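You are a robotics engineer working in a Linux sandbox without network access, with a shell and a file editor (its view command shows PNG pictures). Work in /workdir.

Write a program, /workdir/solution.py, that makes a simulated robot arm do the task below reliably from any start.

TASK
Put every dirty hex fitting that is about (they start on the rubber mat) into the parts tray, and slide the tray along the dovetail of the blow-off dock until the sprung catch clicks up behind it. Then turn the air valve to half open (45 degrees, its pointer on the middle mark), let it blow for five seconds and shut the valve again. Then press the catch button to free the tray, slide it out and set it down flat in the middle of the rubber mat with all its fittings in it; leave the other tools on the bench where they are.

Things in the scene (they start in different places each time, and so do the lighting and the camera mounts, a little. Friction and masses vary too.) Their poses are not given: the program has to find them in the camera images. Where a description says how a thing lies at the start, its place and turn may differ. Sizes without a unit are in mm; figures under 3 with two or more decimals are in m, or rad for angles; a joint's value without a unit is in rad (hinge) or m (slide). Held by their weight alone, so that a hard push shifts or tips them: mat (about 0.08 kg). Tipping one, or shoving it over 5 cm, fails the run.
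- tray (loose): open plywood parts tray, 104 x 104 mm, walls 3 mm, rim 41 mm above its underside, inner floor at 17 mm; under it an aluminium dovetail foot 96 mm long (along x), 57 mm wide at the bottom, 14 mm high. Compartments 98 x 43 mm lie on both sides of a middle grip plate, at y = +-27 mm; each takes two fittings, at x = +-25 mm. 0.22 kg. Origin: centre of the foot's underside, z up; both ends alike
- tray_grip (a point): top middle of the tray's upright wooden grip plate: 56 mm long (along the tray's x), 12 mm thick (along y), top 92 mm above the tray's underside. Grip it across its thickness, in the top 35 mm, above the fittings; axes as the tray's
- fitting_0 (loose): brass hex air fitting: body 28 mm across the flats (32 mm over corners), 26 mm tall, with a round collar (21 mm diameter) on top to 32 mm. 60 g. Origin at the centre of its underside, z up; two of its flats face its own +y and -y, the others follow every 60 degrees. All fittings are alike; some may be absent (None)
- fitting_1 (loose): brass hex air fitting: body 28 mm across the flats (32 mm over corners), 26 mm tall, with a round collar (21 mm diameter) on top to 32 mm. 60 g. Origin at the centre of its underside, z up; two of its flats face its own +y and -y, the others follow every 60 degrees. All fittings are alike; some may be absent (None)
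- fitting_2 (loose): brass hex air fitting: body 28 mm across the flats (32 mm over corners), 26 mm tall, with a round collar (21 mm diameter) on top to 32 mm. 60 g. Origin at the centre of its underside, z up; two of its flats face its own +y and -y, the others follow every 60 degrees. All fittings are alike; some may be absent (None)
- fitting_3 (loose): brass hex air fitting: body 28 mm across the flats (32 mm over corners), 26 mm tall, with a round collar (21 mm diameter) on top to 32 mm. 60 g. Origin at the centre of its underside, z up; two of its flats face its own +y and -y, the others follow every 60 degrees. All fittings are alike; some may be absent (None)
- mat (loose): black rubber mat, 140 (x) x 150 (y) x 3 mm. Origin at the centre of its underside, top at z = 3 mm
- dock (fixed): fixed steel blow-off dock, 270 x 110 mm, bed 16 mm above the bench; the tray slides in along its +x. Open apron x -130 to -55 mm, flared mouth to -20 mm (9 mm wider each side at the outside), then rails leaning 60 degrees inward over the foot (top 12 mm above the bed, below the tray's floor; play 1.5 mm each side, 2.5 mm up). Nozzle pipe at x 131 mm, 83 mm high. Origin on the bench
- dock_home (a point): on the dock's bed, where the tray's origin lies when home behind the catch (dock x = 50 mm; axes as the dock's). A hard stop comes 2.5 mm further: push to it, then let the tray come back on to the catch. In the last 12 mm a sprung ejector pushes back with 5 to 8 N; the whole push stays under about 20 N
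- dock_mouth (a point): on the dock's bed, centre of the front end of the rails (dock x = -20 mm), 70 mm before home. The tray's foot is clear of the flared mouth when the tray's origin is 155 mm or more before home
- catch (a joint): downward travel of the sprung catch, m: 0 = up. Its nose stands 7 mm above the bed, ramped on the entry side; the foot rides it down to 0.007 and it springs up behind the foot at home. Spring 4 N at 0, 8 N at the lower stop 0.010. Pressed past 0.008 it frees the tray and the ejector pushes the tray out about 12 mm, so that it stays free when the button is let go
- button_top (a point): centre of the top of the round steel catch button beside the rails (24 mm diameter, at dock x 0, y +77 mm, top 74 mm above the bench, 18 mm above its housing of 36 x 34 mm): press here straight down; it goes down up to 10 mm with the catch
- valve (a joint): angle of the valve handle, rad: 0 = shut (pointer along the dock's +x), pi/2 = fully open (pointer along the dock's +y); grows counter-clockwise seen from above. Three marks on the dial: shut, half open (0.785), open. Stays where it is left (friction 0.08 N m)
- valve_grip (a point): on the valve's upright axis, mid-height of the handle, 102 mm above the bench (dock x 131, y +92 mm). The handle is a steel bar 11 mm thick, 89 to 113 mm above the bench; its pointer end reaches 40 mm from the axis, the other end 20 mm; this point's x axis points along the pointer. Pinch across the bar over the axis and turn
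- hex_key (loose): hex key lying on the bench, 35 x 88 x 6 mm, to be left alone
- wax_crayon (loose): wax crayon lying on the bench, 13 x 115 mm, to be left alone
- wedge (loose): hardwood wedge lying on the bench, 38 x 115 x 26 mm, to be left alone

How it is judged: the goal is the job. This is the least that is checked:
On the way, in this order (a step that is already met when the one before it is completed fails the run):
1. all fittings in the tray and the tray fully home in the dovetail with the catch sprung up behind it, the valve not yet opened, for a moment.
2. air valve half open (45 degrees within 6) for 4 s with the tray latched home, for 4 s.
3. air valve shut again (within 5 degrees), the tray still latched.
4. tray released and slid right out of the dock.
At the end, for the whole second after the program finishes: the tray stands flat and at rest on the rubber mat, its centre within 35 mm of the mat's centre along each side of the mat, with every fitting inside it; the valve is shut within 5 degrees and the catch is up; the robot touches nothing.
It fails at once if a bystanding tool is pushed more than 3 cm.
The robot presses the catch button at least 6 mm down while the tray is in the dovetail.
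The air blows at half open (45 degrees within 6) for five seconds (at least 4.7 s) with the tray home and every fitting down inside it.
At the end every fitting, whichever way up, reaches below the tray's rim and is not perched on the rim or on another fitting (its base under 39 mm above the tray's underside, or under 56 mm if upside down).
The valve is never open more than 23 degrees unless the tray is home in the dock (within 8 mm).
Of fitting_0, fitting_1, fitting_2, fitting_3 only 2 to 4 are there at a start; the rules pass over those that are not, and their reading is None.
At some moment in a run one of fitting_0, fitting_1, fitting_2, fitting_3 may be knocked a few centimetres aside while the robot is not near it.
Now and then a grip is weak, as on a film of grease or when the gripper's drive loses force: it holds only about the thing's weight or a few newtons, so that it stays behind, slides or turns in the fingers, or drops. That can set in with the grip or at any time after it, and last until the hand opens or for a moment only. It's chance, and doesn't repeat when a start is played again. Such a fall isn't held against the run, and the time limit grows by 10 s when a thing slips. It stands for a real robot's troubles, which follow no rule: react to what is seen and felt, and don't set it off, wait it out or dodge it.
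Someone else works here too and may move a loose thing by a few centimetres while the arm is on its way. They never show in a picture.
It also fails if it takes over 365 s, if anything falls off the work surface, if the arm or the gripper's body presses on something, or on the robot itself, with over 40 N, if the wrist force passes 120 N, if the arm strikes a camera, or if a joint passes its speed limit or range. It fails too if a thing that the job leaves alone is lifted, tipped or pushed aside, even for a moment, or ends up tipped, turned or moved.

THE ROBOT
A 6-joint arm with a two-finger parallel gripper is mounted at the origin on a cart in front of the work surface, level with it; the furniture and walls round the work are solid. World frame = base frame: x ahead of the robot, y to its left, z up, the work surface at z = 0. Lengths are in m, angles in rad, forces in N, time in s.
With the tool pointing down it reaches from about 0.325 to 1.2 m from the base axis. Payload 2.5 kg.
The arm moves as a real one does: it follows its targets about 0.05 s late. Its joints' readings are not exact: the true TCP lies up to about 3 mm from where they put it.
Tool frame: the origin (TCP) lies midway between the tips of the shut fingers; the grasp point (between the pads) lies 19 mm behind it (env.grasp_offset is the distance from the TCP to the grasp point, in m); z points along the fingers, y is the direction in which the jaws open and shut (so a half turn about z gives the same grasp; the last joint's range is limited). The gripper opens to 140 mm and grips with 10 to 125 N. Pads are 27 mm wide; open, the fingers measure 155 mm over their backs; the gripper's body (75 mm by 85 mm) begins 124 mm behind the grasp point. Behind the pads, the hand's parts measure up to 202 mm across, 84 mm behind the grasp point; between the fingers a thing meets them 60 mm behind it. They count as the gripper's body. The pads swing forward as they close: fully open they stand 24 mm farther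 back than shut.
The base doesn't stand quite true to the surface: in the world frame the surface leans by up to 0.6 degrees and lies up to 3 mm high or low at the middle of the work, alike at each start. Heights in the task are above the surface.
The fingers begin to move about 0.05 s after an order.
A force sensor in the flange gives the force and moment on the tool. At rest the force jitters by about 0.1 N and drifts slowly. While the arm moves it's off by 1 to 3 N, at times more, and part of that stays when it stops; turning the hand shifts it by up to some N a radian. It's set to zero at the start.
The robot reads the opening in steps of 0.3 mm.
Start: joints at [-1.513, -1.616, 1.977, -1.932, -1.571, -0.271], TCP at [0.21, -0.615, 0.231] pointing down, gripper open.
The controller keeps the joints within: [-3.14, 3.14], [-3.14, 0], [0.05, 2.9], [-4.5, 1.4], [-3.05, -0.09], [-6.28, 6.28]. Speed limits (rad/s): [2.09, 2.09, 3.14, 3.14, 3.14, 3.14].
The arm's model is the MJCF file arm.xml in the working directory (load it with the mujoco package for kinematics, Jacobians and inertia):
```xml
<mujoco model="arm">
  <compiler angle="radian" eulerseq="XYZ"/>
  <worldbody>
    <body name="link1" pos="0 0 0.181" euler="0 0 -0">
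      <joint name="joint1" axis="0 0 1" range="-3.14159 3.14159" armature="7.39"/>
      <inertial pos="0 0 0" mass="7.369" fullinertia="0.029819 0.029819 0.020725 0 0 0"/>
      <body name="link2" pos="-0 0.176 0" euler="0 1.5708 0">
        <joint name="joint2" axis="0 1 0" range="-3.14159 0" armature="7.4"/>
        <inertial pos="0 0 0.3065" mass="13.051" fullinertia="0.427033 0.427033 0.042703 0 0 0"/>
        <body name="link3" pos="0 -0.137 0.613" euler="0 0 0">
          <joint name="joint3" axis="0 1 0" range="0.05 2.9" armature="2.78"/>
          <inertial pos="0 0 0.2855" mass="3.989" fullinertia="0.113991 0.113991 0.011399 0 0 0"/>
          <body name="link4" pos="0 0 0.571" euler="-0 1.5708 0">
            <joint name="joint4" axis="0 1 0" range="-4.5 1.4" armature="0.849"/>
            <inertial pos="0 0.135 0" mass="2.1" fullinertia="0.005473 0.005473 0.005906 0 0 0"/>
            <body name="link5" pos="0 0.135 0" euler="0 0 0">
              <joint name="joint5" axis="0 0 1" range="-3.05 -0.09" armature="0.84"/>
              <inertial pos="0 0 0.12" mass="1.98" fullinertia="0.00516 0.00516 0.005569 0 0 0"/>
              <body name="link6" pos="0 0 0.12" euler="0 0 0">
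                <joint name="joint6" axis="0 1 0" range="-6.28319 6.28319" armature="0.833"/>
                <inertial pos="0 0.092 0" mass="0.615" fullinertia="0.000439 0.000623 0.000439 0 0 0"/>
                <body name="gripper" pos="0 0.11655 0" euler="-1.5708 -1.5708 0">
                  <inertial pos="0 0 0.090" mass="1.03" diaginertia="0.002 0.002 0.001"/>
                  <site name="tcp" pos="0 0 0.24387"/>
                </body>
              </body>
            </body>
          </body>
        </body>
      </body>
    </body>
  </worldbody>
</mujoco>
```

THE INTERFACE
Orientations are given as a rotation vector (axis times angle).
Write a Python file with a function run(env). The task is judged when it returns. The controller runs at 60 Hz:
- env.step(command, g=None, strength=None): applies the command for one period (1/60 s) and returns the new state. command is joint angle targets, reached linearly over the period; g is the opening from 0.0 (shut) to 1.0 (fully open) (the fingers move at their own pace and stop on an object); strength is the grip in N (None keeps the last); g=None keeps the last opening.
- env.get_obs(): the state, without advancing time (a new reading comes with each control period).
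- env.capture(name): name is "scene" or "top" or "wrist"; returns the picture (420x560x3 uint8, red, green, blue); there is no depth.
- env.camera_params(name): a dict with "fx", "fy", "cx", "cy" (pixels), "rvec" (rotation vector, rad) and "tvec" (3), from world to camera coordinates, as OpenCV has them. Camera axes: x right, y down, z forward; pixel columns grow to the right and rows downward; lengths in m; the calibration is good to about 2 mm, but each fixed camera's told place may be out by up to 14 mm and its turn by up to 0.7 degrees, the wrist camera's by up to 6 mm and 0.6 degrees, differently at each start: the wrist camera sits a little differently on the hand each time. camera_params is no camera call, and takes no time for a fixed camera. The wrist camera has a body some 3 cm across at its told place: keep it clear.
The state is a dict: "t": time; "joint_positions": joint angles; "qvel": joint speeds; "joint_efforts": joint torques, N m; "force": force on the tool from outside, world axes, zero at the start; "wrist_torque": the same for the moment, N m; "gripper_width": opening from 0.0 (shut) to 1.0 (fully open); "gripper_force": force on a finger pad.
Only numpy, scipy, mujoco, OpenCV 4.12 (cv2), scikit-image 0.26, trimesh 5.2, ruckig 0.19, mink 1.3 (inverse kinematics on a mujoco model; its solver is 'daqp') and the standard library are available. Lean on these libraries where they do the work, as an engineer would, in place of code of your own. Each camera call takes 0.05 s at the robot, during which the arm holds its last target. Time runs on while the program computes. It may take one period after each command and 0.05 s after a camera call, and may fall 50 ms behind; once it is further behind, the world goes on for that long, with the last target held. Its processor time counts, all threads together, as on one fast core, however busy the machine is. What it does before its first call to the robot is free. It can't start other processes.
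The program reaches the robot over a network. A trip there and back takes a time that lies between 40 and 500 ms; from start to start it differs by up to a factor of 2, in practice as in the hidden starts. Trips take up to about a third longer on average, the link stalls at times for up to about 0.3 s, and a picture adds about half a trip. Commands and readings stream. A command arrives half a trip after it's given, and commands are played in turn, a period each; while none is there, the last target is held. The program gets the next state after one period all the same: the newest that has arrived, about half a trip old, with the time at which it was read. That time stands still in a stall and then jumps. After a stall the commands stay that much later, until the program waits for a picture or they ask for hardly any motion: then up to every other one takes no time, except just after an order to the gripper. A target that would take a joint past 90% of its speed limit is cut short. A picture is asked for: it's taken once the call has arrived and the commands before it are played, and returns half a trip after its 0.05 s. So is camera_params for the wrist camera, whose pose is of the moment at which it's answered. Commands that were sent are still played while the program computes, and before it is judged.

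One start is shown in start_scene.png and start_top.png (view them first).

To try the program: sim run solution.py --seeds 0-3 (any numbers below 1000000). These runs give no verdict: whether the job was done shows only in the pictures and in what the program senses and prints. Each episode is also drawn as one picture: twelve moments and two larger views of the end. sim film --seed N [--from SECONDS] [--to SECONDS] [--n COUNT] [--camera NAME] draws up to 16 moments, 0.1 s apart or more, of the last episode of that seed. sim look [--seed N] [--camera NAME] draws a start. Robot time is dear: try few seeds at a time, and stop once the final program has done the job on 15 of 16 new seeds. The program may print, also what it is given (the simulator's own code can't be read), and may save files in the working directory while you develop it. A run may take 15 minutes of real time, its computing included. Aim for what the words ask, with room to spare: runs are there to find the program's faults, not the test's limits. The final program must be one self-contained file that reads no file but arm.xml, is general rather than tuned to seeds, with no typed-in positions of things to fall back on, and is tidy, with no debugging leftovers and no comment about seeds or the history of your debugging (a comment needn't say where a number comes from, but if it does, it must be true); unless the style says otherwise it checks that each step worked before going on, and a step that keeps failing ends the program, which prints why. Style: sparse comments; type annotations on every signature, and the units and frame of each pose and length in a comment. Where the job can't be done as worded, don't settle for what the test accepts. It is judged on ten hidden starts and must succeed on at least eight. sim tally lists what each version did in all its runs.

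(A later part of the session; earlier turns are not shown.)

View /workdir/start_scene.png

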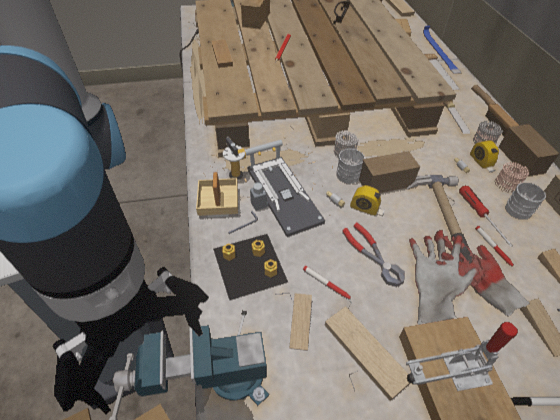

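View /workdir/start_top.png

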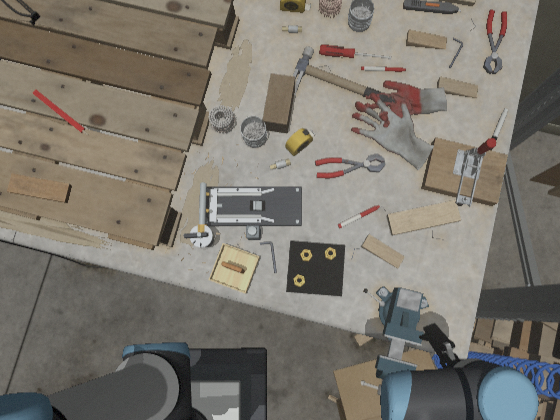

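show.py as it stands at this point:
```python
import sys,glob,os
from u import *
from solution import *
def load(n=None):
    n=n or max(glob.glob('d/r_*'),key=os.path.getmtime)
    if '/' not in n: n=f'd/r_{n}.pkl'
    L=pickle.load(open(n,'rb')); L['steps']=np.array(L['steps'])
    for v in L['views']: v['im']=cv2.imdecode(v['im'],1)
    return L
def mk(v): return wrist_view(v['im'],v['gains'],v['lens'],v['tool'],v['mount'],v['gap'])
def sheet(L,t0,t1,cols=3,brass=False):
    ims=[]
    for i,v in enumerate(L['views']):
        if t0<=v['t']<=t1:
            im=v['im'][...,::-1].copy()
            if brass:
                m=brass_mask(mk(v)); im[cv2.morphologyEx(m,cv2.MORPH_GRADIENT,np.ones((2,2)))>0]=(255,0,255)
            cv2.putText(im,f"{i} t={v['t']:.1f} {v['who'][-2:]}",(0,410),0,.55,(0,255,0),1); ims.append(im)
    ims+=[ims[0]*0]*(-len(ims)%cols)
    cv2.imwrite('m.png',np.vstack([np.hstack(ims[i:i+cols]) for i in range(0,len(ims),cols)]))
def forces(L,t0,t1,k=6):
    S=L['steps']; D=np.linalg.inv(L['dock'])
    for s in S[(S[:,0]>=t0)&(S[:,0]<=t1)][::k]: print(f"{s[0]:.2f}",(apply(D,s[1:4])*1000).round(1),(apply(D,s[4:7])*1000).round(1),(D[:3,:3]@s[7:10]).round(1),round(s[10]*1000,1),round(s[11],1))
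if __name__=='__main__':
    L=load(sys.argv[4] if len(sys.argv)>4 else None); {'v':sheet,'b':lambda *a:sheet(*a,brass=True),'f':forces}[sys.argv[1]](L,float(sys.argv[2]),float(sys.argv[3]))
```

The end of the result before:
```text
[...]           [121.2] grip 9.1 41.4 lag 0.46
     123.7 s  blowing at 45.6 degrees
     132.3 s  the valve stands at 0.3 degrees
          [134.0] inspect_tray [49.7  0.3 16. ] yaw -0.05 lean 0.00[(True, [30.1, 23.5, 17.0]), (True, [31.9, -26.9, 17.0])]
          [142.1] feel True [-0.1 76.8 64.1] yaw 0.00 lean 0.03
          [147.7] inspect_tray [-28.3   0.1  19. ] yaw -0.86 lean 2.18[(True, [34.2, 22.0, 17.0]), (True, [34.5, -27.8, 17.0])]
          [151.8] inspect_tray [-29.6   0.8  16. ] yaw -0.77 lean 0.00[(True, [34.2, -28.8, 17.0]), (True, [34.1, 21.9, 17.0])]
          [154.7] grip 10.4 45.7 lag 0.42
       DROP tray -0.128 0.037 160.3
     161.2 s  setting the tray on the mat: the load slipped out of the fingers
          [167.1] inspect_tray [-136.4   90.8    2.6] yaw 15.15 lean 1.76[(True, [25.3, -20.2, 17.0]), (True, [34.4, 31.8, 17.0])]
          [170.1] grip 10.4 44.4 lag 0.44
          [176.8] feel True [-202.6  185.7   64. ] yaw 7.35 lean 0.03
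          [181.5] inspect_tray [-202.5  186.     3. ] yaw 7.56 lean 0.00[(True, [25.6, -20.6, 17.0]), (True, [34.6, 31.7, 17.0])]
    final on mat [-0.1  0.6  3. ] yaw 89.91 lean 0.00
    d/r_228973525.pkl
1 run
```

```bash
cd /workdir; python - <<'E'
from show import *
L=load('228973525');S=L['steps']
for i in np.argsort(-np.linalg.norm(S[:,7:10],axis=1))[:200:15]: print(S[i,0],S[i,7:10].round(1))
forces(L,86.4,101,50)
E
sed -n '/^# -* the arm/,$p' solution.py; awk 'length>120' solution.py
```

```text
112.5833 [ -8.5 -38.5   0.3]
112.5083 [ -8.1 -37.1   0.3]
112.7583 [ -7.6 -34.2  -0.1]
112.0917 [ -6.9 -27.6   2.1]
29.1333 [-6.4  3.  25.3]
110.2333 [ -6.3 -21.7   4.2]
110.75 [ -6.2 -21.4   4.5]
110.2 [ -6.  -21.2   4.4]
110.3167 [ -6.3 -20.7   4.6]
109.3167 [ -6.2 -20.5   4.5]
109.7 [ -6.1 -20.3   4.4]
109.125 [ -6.  -19.6   4.6]
109.1 [ -5.6 -19.3   4.5]
176.9417 [-7.5  6.9 16.8]
86.42 [-110.3   -0.2   75. ] [-110.4   -0.3   75.1] [-2.8  1.6  1.9] 10.4 44.5
87.28 [-110.3    0.    75.8] [-110.3   -0.1   75.7] [-2.5  1.2 -1.1] 11.5 15.9
88.10 [-84.    0.   75.8] [-99.4   0.1  75.7] [-4.3  2.2 -0.4] 11.5 15.9
88.96 [-70.3   0.   75.8] [-71.9   0.1  75.7] [-3.1  1.6 -0.9] 11.5 15.9
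89.78 [-60.3   0.   75.8] [-65.1   0.   75.9] [-4.1  2.1  0.6] 11.5 16.0
90.62 [-53.7   0.   75.8] [-56.1  -0.3  76.2] [-6.3  1.2  2.9] 8.1 108.8
91.39 [-25.5   0.   75.8] [-42.7  -0.4  76.3] [-2.5  0.7  3.9] 8.1 108.9
92.25 [ 3.6  0.  75.8] [-12.4  -0.3  76.1] [-4.9  1.6  3.9] 8.1 108.9
93.12 [32.7  0.  75.8] [17.9 -0.4 76.2] [-4.4  1.6  4.3] 8.1 109.0
93.95 [40.2  0.  75.8] [36.8 -0.4 76.3] [-4.3  1.5  5.2] 8.1 109.0
94.67 [48.6  0.  75.8] [43.  -0.5 76.3] [-4.6  1.6  5.2] 8.1 109.0
95.97 [50.2  0.  75.8] [49.1 -0.6 76.5] [-10.5   3.1   7.4] 8.1 109.3
96.81 [52.3 -0.  75.8] [50.4 -0.6 76.6] [-10.9   3.1   8. ] 8.1 109.3
97.67 [54.4  0.  75.8] [52.5 -0.7 76.6] [-11.6   3.8   8.3] 8.1 109.4
98.50 [56.4  0.  75.8] [54.5 -0.6 76.6] [-11.8   4.1   8.5] 8.1 109.4
99.35 [58.5 -0.  75.8] [56.5 -0.7 76.6] [-12.7   4.    8.8] 8.1 109.4
100.18 [60.  -0.  75.8] [58.5 -0.7 76.7] [-13.4   3.9   9.4] 8.1 109.5
100.97 [58.  -0.  75.8] [58.5 -0.6 76.6] [-11.6   3.6   8.5] 8.1 109.5
# ---------------------------------------------------------------- the arm

PERIOD = 1 / 60
MAX_JOINT_STEP = 2.8 * PERIOD
FULL_GAP = 0.14
FLIP = turn(0, np.pi)  # a "hand" pose is the tool pose turned so that z points up the fingers


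class Blocked(Mishap):
    pass


def pose_coordinates(hand: Array) -> Array:
    """Position (m), tilt as a rotation vector's x and y (rad) and yaw (rad); world frame."""
    axis = np.cross([0, 0, 1], hand[:3, 2])
    tilt = axis * lean_of(hand) / max(np.linalg.norm(axis), 1e-12)
    return np.r_[hand[:3, 3], tilt[:2], yaw_of(between(twist_pose(np.r_[0, 0, 0, tilt]), hand))]


def coordinates_pose(coordinates: Array) -> Array:
    return twist_pose(np.r_[coordinates[:5], 0]) @ pose(yaw=coordinates[5])


class Arm:
    def __init__(self, env: Any) -> None:
        self.kinematics = mink.Configuration(mujoco.MjModel.from_xml_path("arm.xml"))
        self.reach = mink.FrameTask("tcp", "site", position_cost=1.0, orientation_cost=1.0)
        self.env = env
        self.obs = env.get_obs()
        self.joints = np.array(self.obs["joint_positions"])
        self.hand = self.measured_hand()  # commanded world pose
        self.opening, self.strength = FULL_GAP, 40.0
        self.held_width = 0.0
        self.lag = 0.0  # s, the last round trip

    @property
    def gap(self) -> float:
        return self.obs["gripper_width"] * FULL_GAP

    def measured_hand(self) -> Array:
        self.kinematics.update(np.array(self.obs["joint_positions"]))
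        return self.kinematics.get_transform_frame_to_world("tcp", "site").as_matrix() @ FLIP

    def step(self, hand: Optional[Array] = None) -> None:
        if hand is not None:
            self.kinematics.update(self.joints)
            self.reach.set_target(mink.SE3.from_matrix(hand @ FLIP))
            for _ in range(2):
                velocity = mink.solve_ik(self.kinematics, [self.reach], 1.0, "daqp", damping=1e-9)
                self.kinematics.integrate_inplace(velocity, 1.0)
            if (np.linalg.norm(self.reach.compute_error(self.kinematics)) > MM
                    or np.abs(self.kinematics.q - self.joints).max() > MAX_JOINT_STEP):
                raise Mishap("the arm cannot follow the path")
            self.joints, self.hand = self.kinematics.q, hand
        self.obs = self.env.step(self.joints, self.opening / FULL_GAP, self.strength)

    def hold(self, seconds: float) -> None:
        for _ in range(round(seconds / PERIOD)):
            self.step()

    def settle(self) -> None:
        """Wait until the readings show the arm at rest after all commands given so far."""
        self.hold(0.2)
        asked = self.obs["t"]
        self.env.camera_params("wrist")  # answered only when the queued commands are played
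        self.step()
        self.lag = self.obs["t"] - asked

    def move(self, goal: Array, speed: float = 0.3, spin: float = 1.7, limit: float = 30.0,
             winding: float = 5.9) -> None:
        """Straight to the world pose `goal` at `speed` m/s and `spin` rad/s, turning the long way
        round if the last joint would pass `winding`. If the force changes by more than `limit`,
        go back to where that was felt and raise Blocked."""
        start = pose_coordinates(self.hand)
        way = pose_coordinates(goal) - start
        way[5] = wrap(way[5])
        swing = wrap(np.arctan2(goal[1, 3], goal[0, 3]) - np.arctan2(start[1], start[0]))
        last_joint = self.joints[5] + swing - way[5]
        if abs(last_joint) > winding:
            way[5] += 2 * np.pi * np.sign(last_joint)
        pace = 1 / max(np.linalg.norm(way[:3]) / speed, abs(way[5]) / spin, 2 * np.hypot(*way[3:5]) / spin, 1e-3)
        plan, profile = ruckig.InputParameter(1), ruckig.Trajectory(1)
        plan.target_position = [1.0]
        plan.max_velocity, plan.max_acceleration, plan.max_jerk = [pace], [4 * pace], [30 * pace]
        ruckig.Ruckig(1).calculate(plan, profile)
        force = np.array(self.obs["force"])
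        for t in np.arange(PERIOD, profile.duration + PERIOD, PERIOD):
            self.step(coordinates_pose(start + way * profile.at_time(min(t, profile.duration))[0][0]))
            if np.linalg.norm(self.obs["force"] - force) > limit:
                self.move(self.measured_hand(), max(speed, 0.02), limit=np.inf)
                raise Blocked("the hand met something")
            if self.gap < self.held_width - 5 * MM:
                self.held_width = 0.0
                raise Mishap("the load slipped out of the fingers")

    def feel(self, shift: Array, force: float, speed: float = 1.5 * MM) -> bool:
        """Creep by up to `shift` (m, world) until it is resisted by `force`; stay where it was."""
        self.settle()
        try:
            self.move(pose(*shift) @ self.hand, speed, limit=force)
        except Blocked:
            return True
        return False

    def set_gap(self, gap: float, wait: bool = True) -> None:
        self.opening, self.held_width = gap, 0.0
        if not wait:
            return
        self.settle()
        while True:
            before, since = self.gap, self.obs["t"]
            while self.obs["t"] < since + 0.1:
                self.step()
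            if abs(self.gap - before) < 0.5 * MM:
                return

    def grip(self, width: float, strength: float) -> None:
        """Shut on a thing `width` m across with `strength` N."""
        self.strength = strength
        self.set_gap(0.0)
        if abs(self.gap - width) > 5 * MM:
            raise Mishap(f"the fingers shut to {self.gap / MM:.0f} mm, not {width / MM:.0f} mm")
        self.held_width = self.gap

    def rise(self, height: float, speed: float = 0.2) -> None:
        """Straight up to `height` m in the world frame, if it is lower."""
        if self.hand[2, 3] < height - MM:
            self.move(pose(z=height - self.hand[2, 3]) @ self.hand, speed)

    def nearest(self, goal: Array, period: float = np.pi) -> Array:
        """`goal`, turned by the multiple of `period` that needs the least turn of the hand."""
        difference = yaw_of(self.hand) - yaw_of(goal)
        return goal @ pose(yaw=difference - wrap(difference, period))


# ---------------------------------------------------------------- the job

TRIES = 6
TRAVEL = 0.135  # fingertips above the bench: clears the valve and a docked tray
BED = 16 * MM  # dock frame, z
HOME = 50 * MM  # dock frame, x of the latched tray
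APRON = -110 * MM  # dock frame, x of a tray clear of the mouth
BUTTON = pose(0, 77 * MM, 74 * MM)  # dock frame
VALVE = pose(131 * MM, 92 * MM, 102 * MM)  # dock frame
HALF_OPEN = np.pi / 4
BLOW_TIME = 5.0  # s
TRAY_FLOOR = 17 * MM  # tray frame, z
TRAY_GRIP = pose(z=59 * MM)  # fingertips, tray frame
TRAY_LIFT = 56 * MM
SLOTS = np.array([(21, 27.5), (21, -27.5), (-21, -27.5), (-21, 27.5)]) * MM  # tray frame
TRAY_FOOT = box((-48, 48), (-28.5, 28.5), (0,))  # tray frame
TRAY_POINTS = np.r_[box(np.arange(-48, 49, 4), (-52, -49, 49, 52), (41,)),  # tray frame
                    box((-52, -49, 49, 52), np.arange(-52, 53, 4), (41,)),
                    box(np.arange(-28, 29, 4), (-6, 6), (41, 92))]
DOCK_POINTS = np.r_[box(np.arange(-130, 141, 6), (-55, 55), (16,)),  # dock frame
                    box((-130,), np.arange(-54, 55, 6), (16,)),
                    box(np.arange(-54, 121, 6), (-47, -27, 27, 47), (28,)),
                    box(np.arange(-18, 19, 6), (60, 77, 94), (74,)),
                    box((122, 140), np.arange(-60, 61, 6), (92,)), disc(131, 92, 114, 30)]


class Job:
    """All poses held here are in the world frame; the dock's x-y plane is the bench."""

    def __init__(self, env: Any) -> None:
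        self.env = env
        self.arm = Arm(env)
        self.lens, camera = read_camera(env.camera_params("wrist"))
        self.mount = between(self.arm.hand @ FLIP, camera)  # tool frame
        picture = env.capture("top")
        self.gains = white_gains(picture)
        lens, camera = read_camera(env.camera_params("top"))
        top = View(split_channels(picture, self.gains), lens, camera, np.eye(4), np.ones(picture.shape[:2], np.float32))
        middle = pose(*top.on_plane(lens[:2, 2], np.eye(4), 0.0)[0])
        self.dock = search(DOCK_ROUGH, top, middle, 0.02, 0.45, np.radians(np.arange(0, 360, 5)), 4 * MM)
        self.tray = search(TRAY, top, middle, 0.04, 0.45, np.radians(np.arange(0, 180, 7.5)), 4 * MM)
        self.mat = search(MAT, top, middle, 0.0, 0.45, np.radians(np.arange(0, 180, 6)), 4 * MM)
        self.tray_is_flat = True
        self.fittings: list[Fitting] = []
        self.tumbled: list[Fitting] = []
        self.tumbled_inside = 0
        self.look_alikes: list[Fitting] = []
        self.hemmed_in: list[Fitting] = []
        self.count = count_fittings(top, self.mat)
        self.fruitless_searches = 0
        self.valve_angle = 0.0

    def report(self, text: str) -> None:
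        print(f"{self.arm.obs['t']:6.1f} s  {text}")

    def repeat(self, name: str, attempt: Callable[[], bool], tries: int = TRIES) -> None:
        """Run `attempt` until it finds its step done."""
        trouble = "it did not check out"
        for _ in range(tries):
            try:
                if attempt():
                    self.report(f"{name}: done")
                    return
            except Mishap as mishap:
                trouble = str(mishap)
                self.report(f"{name}: {trouble}")
                self.let_go()
        raise StepFailed(f"{name} failed after {tries} tries: {trouble}")

    # -- moving and looking

    def flat(self, thing: Array, height: float = 0.0) -> Array:
        """`thing` laid level at `height` m above the bench."""
        local = between(self.dock, thing)
        return self.dock @ pose(*local[:2, 3], height, yaw_of(local))

    def go(self, goal: Array) -> None:
        """Travel to a world pose of the hand, above everything on the way."""
        height = self.flat(goal, TRAVEL)[2, 3]
        self.arm.rise(height - 10 * MM)
        self.arm.move(pose(z=max(height - goal[2, 3], 0)) @ goal, winding=3.7)
        if goal[2, 3] < height:
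            self.arm.move(goal, 0.2)

    def let_go(self, clearance: float = 6 * MM) -> None:
        if self.arm.opening == 0.0:
            self.arm.set_gap(self.arm.gap + clearance)
        self.arm.rise(self.flat(self.arm.hand, TRAVEL - 10 * MM)[2, 3])

    def look(self) -> View:
        self.arm.hold(0.2)
        picture = self.env.capture("wrist")
        self.arm.step()
        return wrist_view(picture, self.gains, self.lens, self.arm.measured_hand() @ FLIP, self.mount, self.arm.gap)

    def look_at(self, spot: Array, depth: float, tilt: float = 0.0) -> View:
        """Picture of the world pose `spot` from `depth` m, clear of the fingers."""
        camera = (FLIP @ self.mount)[:3, 3]
        self.go(spot @ turn(1, tilt) @ pose(*(np.array([0.05 * depth, 0, depth]) - camera)))
        return self.look()

    def floor_at(self, point: Array) -> Array:
        """World pose of the surface under a world point."""
        for frame, half_x, half_y, height in ((self.tray, 0.05, 0.05, TRAY_FLOOR), (self.dock, 0.13, 0.055, BED),
                                              (self.mat, 0.07, 0.075, 3 * MM), (self.dock, np.inf, np.inf, 0.0)):
            x, y, _ = apply(np.linalg.inv(frame), point)
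            if abs(x) < half_x and abs(y) < half_y:
                break
        return frame @ pose(x, y, height)

    def calibrate(self) -> bool:
        """Find the dock and the wrist camera's true mount together, from several directions."""
        self.arm.rise(0.28)
        views = [self.look_at(self.dock @ pose(z=BED, yaw=np.pi), 0.42)]
        dock = search(DOCK_ROUGH, views[0], self.dock, 0.02, 0.05, np.radians(np.arange(-6, 7, 1.5)), 2 * MM)
        for yaw, tilt in ((-90, 0.3), (-90, -0.4), (0, 0.0)):
            views.append(self.look_at(dock @ pose(0.01, 0.01, BED, np.radians(yaw)), 0.39, tilt))
        for model, reaches in ((DOCK_ROUGH, (16, 10, 6, 4)), (DOCK, (5, 3, 2, 2, 2))):
            fit = fit_pose(model, views, dock, spread(0.02, 0.005, 0.01, 0.1), reaches, spread(0.005, 0.005, 0.01, 0.01))
            dock = fit.thing
            for view in views:
                view.mount = view.mount @ fit.mount_shift
        if fit.support < 0.75:
            raise Mishap("the dock does not match its model")
        shift = dock[:3, 3] - self.dock[:3, 3]
        self.dock, self.mount = dock, views[0].mount
        self.tray, self.mat = self.flat(pose(*shift) @ self.tray), self.flat(pose(*shift) @ self.mat)
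        return True

    def update_tray(self, view: View) -> None:
        fits = [fit_pose(TRAY, [view], self.tray, FREE, (4, 3, 2, 2))]
        for reach, turns in ((0.05, 30), (0.15, 90)):
            guess = search(TRAY, view, self.flat(self.tray, 8 * MM), 0.04, reach,
                           np.radians(np.arange(-turns, turns + 1, 6)), 2.5 * MM)
            fits += [fit_pose(TRAY, [view], guess, FREE, reaches) for reaches in ((5, 4, 3, 2, 2), (12, 9, 6, 4, 2, 2))]
            fit = max(fits, key=lambda f: f.support * (f.in_sight > 80))
            if fit.support > 0.65 and fit.in_sight > 80:
                break
        else:
            raise Mishap("the tray is not in sight")
        x, y, _ = between(self.dock, fit.thing)[:3, 3]
        on_mat = np.abs(between(self.mat, fit.thing)[:2, 3]).max() < 0.06
< truncated lines 310-459 >
...y) * np.pi / 2)
            if finger_room(self.tray @ slot, 28 * MM, obstacles) > 2 * MM:
                return slot
        return None

    def pick(self, fitting: Fitting, liked_yaw: float) -> Array:
        """Grip a fitting; returns the hand's pose relative to the middle of its underside."""
        self.arm.set_gap(0.05, wait=False)
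        obstacles = self.obstacles([f for f in self.fittings if f is not fitting])
        hand = self.plan_grasp(fitting, obstacles, liked_yaw)[0]
        for _ in range(3):
            near = np.r_[obstacles, fitting.corners]
            near = near[np.linalg.norm((near - fitting.middle)[:, :2], axis=1) < 0.09]
            above = pose(z=near[:, 2].max() + 0.022 - hand[2, 3])
            self.go(above @ hand @ pose(x=-0.055))
            view = self.look()
            seen = self.spot(view)
            again = min(seen, key=fitting.gap_to, default=None)
            if again is None or not (again is fitting or again.upright and again.gap_to(fitting) < 0.06):
                self.tumbled = [f for f in self.tumbled if f is not fitting]
                raise Mishap("the fitting no longer lies as it did")
            moved = again.gap_to(fitting) > 0.012
            fitting = again
            others = [f for f in seen if f is not fitting and (f.upright or f in self.tumbled)]
            obstacles = np.r_[self.obstacles(others), self.clutter(view, [fitting, *others])]
            hand, width, room = self.plan_grasp(fitting, obstacles, yaw_of(hand))
            if not moved:
                break
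        if room < MM:
            self.hemmed_in.append(fitting)
            raise Mishap("there is no room for the fingers beside the fitting")
        self.arm.set_gap(width + 2 * float(np.clip(room / 2, MM, 6 * MM)), wait=False)
        self.arm.move(above @ hand, 0.15, limit=20.0)
        self.arm.move(hand, 0.06, limit=12.0)
        self.tumbled = [f for f in self.tumbled if f is not fitting]
        self.arm.grip(width, 14.0)
        corners = apply(np.linalg.inv(hand), fitting.corners)
        return pose(x=-(corners[:, 0].max() + corners[:, 0].min()) / 2, z=-corners[:, 2].min())

    def approach_slot(self, slot: Array) -> Array:
        """Carry the fitting to above `slot`: low and in over the tray's end if nothing is in the
        way, else over the grip plate. Returns the hand's pose there, in the tray's frame."""
        start = between(self.tray, self.arm.hand)
        hover = pose(y=6 * MM * np.sign(slot[1, 3]), z=41 * MM) @ slot
        entry = pose(x=0.09 * np.sign(start[0, 3]) - slot[0, 3]) @ hover
        path = apply(self.tray, np.linspace(start[:3, 3], entry[:3, 3], 40))
        tall = apply(self.dock, DOCK_POINTS[DOCK_POINTS[:, 2] > 0.04])
        if abs(start[0, 3]) < 0.09 or cdist(path[:, :2], tall[:, :2]).min() < 0.04 or not self.tray_is_flat:
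            entry = hover = pose(z=85 * MM) @ slot
        self.arm.rise((self.tray @ entry)[2, 3], 0.12)
        self.arm.move(self.tray @ entry, 0.15)
        self.arm.move(self.tray @ hover, 0.12)
        return hover

    def place(self, slot: Array) -> None:
        """Stand the held fitting in the tray; `slot` is the hand's pose for that, in the tray's frame."""
        hover = self.approach_slot(slot)
        for _ in range(3):
            before = self.tray
            if self.find_tray(self.look()) and distance(before, self.tray) < 3 * MM:
                break
            self.go(self.tray @ hover)
        else:
            raise Mishap("the tray does not stay put")
        self.arm.move(self.tray @ slot @ pose(z=hover[2, 3] - slot[2, 3]), 0.05)
        self.arm.move(self.tray @ slot @ pose(z=30 * MM), 0.1)
        self.arm.move(self.tray @ slot @ pose(z=0.7 * MM), 0.03, limit=8.0)
        self.let_go(5.5 * MM)

    def load_next(self) -> bool:
        self.survey()
        inside = [f for f in self.fittings if self.is_inside(f)]
        loose = [f for f in self.fittings if not self.is_inside(f)]
        self.report(f"{len(inside)} of {self.count} fittings are in the tray")
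        if not loose:
            if len(inside) < self.count:
                self.fruitless_searches += 1
                if self.fruitless_searches < 2 or not inside:
                    raise Mishap("a fitting is missing")
                self.report(f"WARNING: {self.count - len(inside)} fitting(s) no longer to be seen on the bench; "
                            "going on with the rest")
                self.count, self.fruitless_searches = len(inside), 0
            self.tumbled_inside = sum(not f.upright for f in inside)
            return True
        fitting = max(loose, key=lambda f: (-sum(f.gap_to(h) < 0.01 for h in self.hemmed_in),
                                            round(f.middle[2] / 0.02)))
        slot = self.free_slot([f for f in self.fittings if f is not fitting])
        if slot is None:
            fitting = min(inside, key=lambda f: abs(apply(np.linalg.inv(self.tray), f.middle)[0]))
            slot = self.free_slot([f for f in self.fittings if f is not fitting])
            if slot is None:
                raise Mishap("there is no room in the tray")
        self.place(slot @ self.pick(fitting, yaw_of(self.tray @ slot)))
        return False

    def load(self) -> None:
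        self.repeat("loading the fittings", self.load_next, 12)

    # -- the tray

    def inspect_load(self) -> None:
        self.inspect_tray()
        if not self.is_loaded():
            self.load()
            self.inspect_tray()

    def in_lane(self) -> bool:
        """Whether the tray stands on the dock, lined up with the rails."""
        local = between(self.dock, self.tray)
        return (local[0, 3] > APRON - 0.01 and abs(local[1, 3]) < 0.015 and abs(wrap(yaw_of(local), np.pi)) < 0.25
                and lean_of(local) < 0.15)

    def is_home(self) -> bool:
        return self.in_lane() and abs(between(self.dock, self.tray)[0, 3] - HOME) < 3 * MM

    def grip_tray(self) -> Array:
        """Returns the tray's pose in the hand's frame."""
        hand = self.arm.nearest(self.tray) @ TRAY_GRIP
        self.arm.move(hand @ pose(z=50 * MM), 0.15)
        self.arm.move(hand, 0.06, limit=12.0)
        self.arm.grip(12 * MM, 45.0)
        return np.linalg.inv(TRAY_GRIP)

    def see_held_tray(self, held: Array) -> tuple[Array, bool]:
        """The tray's pose in the hand's frame as seen now, and whether it has slipped from `held`."""
        view = self.look()
        hand = self.arm.measured_hand()
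        fit = max((fit_pose(TRAY, [view], hand @ held @ pose(z=-sag), spread(0.01, 0.01, 0.1, 0.02), reaches)
                   for sag, reaches in ((0.0, (4, 3, 2, 2)), (0.0, (14, 9, 5, 2, 2)), (0.015, (14, 9, 5, 2, 2)))),
                  key=lambda f: f.support)
        if fit.support < 0.6:
            return pose(z=-0.03) @ held, True
        self.tray = prefer_level(view, fit, hand @ held, 2.5 * MM)[0]
        shift = between(hand @ held, self.tray)
        slipped = np.linalg.norm(shift[:3, 3]) > 4.5 * MM or lean_of(shift) > np.radians(3.5)
        return between(hand, self.tray), bool(slipped)

    def move_tray(self, goal: Array, held: Array, speed: float, limit: float = 30.0) -> None:
        """Bring the tray, at `held` in the hand's frame, to the world pose `goal`."""
        try:
            self.arm.move(goal @ np.linalg.inv(held), speed, 0.8, limit)
        finally:
            self.tray = self.arm.measured_hand() @ held

    def carry_tray(self, goal: Array, held: Array) -> Array:
        """Stand the tray at the world pose `goal`, going round the button. Returns its pose in the hand."""
        start = between(self.dock, self.arm.hand @ held)
        end = between(self.dock, self.arm.nearest(goal))
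        self.move_tray(self.dock @ pose(z=TRAY_LIFT - start[2, 3]) @ start, held, 0.06)
        x, y = max(start[:2, 3], end[:2, 3], key=lambda place: abs(place[1]))
        if x > APRON and abs(y) > 0.12:
            corner = pose(APRON - 5 * MM, np.clip(y, -0.2, 0.2), TRAY_LIFT, yaw_of(end))
            self.move_tray(self.dock @ corner, held, 0.15)
        goal = self.dock @ end
        self.move_tray(self.flat(goal, TRAY_LIFT), held, 0.15)
        seen, slipped = self.see_held_tray(held)
        if slipped:
            lowest = apply(seen, np.r_[TRAY_FOOT, TRAY[0].corners])[:, 2].min()
            self.arm.move(goal @ pose(*-seen[:2, 3], 4 * MM - lowest), 0.035, limit=12.0)
            self.arm.feel(-0.04 * self.dock[:3, 2], 5.0, 3 * MM)
            self.tray = goal
            raise Mishap("the tray shifted in the fingers")
        self.move_tray(goal @ pose(z=2.5 * MM), seen, 0.035, 12.0)
        if not self.arm.feel(-8 * MM * self.dock[:3, 2], 6.0):
            raise Mishap("the tray did not touch down")
        self.tray = self.arm.hand @ seen
        self.tray_is_flat = abs(between(goal, self.tray)[2, 3]) < 2 * MM and lean_of(seen) < 0.015
        return seen

    def slide_tray(self, held: Array, x: float, speed: float) -> None:
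        """Along the dock's middle to `x` m (dock frame), keeping the tray's height and tilt."""
        goal = pose_coordinates(between(self.dock, self.arm.hand @ held))
        goal[[0, 1, 5]] = x, 0.0, np.pi * round(goal[5] / np.pi)
        self.move_tray(self.dock @ coordinates_pose(goal), held, speed, 30.0)

    def ready_slide(self, held: Array) -> None:
        """Float the tray in the rails' play and centre it."""
        if self.tray_is_flat:
            self.arm.move(pose(z=0.8 * MM) @ self.arm.hand, 0.01)
        self.slide_tray(held, between(self.dock, self.arm.hand @ held)[0, 3], 0.01)

    def dock_tray(self) -> bool:
        self.inspect_load()
        if self.is_home():
            return True
        held = self.grip_tray()
        if not self.in_lane():
            held = self.carry_tray(self.dock @ pose(APRON, 0, BED), held)
        self.ready_slide(held)
        if not self.tray_is_flat and between(self.dock, self.tray)[0, 3] < HOME - 0.02:
            self.slide_tray(held, APRON, 0.04)
            raise Mishap("the tray is not level for the rails")
        self.arm.strength = 110.0  # or the ejector pitches the tray in the fingers
        for x, speed in ((-0.072, 0.04), (-0.055, 0.012), (HOME - 0.013, 0.035), (HOME, 0.01)):
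            if x > between(self.dock, self.tray)[0, 3]:
                self.slide_tray(held, x, speed)
        self.arm.feel(10 * MM * self.dock[:3, 0], 9.0, 2.5 * MM)
        self.arm.hold(0.3)
        self.arm.move(pose(*(-2 * MM * self.dock[:3, 0])) @ self.arm.hand, 0.01)
        self.let_go(0.02)
        return False

    def press_button(self) -> None:
        self.arm.set_gap(0.0, wait=False)
        button = self.arm.nearest(self.dock @ BUTTON)
        self.go(button @ pose(z=0.02))
        self.arm.set_gap(0.0)
        self.arm.move(button @ pose(z=2 * MM), 0.04, limit=12.0)
        self.arm.move(button @ pose(z=-7 * MM), 0.01, limit=20.0)
        self.arm.feel(-5 * MM * self.dock[:3, 2], 6.0)
        self.arm.hold(0.6)
        self.arm.move(button @ pose(z=0.01), 0.04)

    def free_tray(self) -> bool:
        self.press_button()
        self.inspect_load()
        return between(self.dock, self.tray)[0, 3] < HOME - 5 * MM

    def return_tray(self) -> bool:
        self.inspect_mat()
        self.inspect_load()
        on_mat = between(self.mat, self.tray)
        if np.abs(on_mat[:2, 3]).max() < 0.012 and lean_of(on_mat) < 0.05:
            return True
        if self.is_home():
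            self.repeat("freeing the tray", self.free_tray)
        held = self.grip_tray()
        if self.in_lane() and between(self.dock, self.tray)[0, 3] > APRON + 3 * MM:
            self.ready_slide(held)
            self.slide_tray(held, APRON, 0.04)
            if self.see_held_tray(held)[1]:
                raise Mishap("the tray shifted in the fingers")
        self.carry_tray(self.arm.nearest(self.mat @ pose(z=3 * MM), np.pi / 2), held)
        self.let_go(0.02)
        return False

    # -- the valve

    def read_valve(self) -> None:
        view = self.look()
        valve = self.dock @ VALVE
        fit = max((fit_pose(HANDLE, [view], valve @ pose(yaw=yaw), spread(MM, 0.0, 0.0, 0.3), (5, 3, 2))
                   for yaw in np.radians(np.arange(0, 91, 9))), key=lambda f: f.support * f.in_sight)
        if fit.support < 0.5 or fit.in_sight < 15:
            raise Mishap("the valve handle is not in sight")
        self.valve_angle = yaw_of(between(valve, fit.thing))

    def look_at_valve(self) -> None:
        self.arm.set_gap(0.032, wait=False)
        self.go(self.dock @ VALVE @ pose(yaw=self.valve_angle) @ pose(-0.03, 0, 0.035))
        self.read_valve()

    def turn_valve(self, angle: float) -> None:
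        """Turn the handle to `angle` and keep hold of it."""
        valve = self.dock @ VALVE @ pose(z=-7 * MM)
        if not self.arm.held_width:
            self.look_at_valve()
            self.arm.move(valve @ pose(z=0.03, yaw=self.valve_angle), 0.1)
            self.arm.move(valve @ pose(yaw=self.valve_angle), 0.05, limit=12.0)
            self.arm.grip(11 * MM, 40.0)
        self.arm.move(valve @ pose(yaw=angle), spin=0.8)
        self.arm.settle()

    def blow(self) -> bool:
        self.turn_valve(HALF_OPEN)
        opened = self.arm.obs["t"]
        self.read_valve()
        if abs(self.valve_angle - HALF_OPEN) > np.radians(3):
            raise Mishap(f"the valve stands at {np.degrees(self.valve_angle):.0f} degrees")
        self.report(f"blowing at {np.degrees(self.valve_angle):.1f} degrees")
        while self.arm.obs["t"] < opened + BLOW_TIME - min(self.arm.lag, 0.3):
            self.arm.step()
        return True

    def shut_valve(self) -> bool:
        self.turn_valve(0.0)
        self.valve_angle = 0.0
        self.let_go(0.02)
        self.look_at_valve()
        self.report(f"the valve stands at {np.degrees(self.valve_angle):.1f} degrees")
        return self.valve_angle < np.radians(2.5)

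    def clean(self) -> bool:
        self.repeat("blowing", self.blow)
        self.repeat("shutting the valve", self.shut_valve)
        self.inspect_tray()
        if self.is_loaded():
            return True
        self.repeat("latching the tray", self.dock_tray)
        return False


def run(env: Any) -> None:
    job = Job(env)
    try:
        job.repeat("finding the dock", job.calibrate, 2)
        job.load()
        job.repeat("latching the tray", job.dock_tray)
        job.repeat("cleaning the fittings", job.clean, 2)
        job.repeat("freeing the tray", job.free_tray)
        job.repeat("setting the tray on the mat", job.return_tray)
    except (StepFailed, Mishap) as failure:
        job.report(f"stopped: {failure}")
    job.arm.settle()
            fit = fit_pose(model, views, dock, spread(0.02, 0.005, 0.01, 0.1), reaches, spread(0.005, 0.005, 0.01, 0.01))
            return np.linalg.norm(view.project(a.pose, FITTING_MIDDLE[None]) - view.project(b.pose, FITTING_MIDDLE[None])) < 12
```

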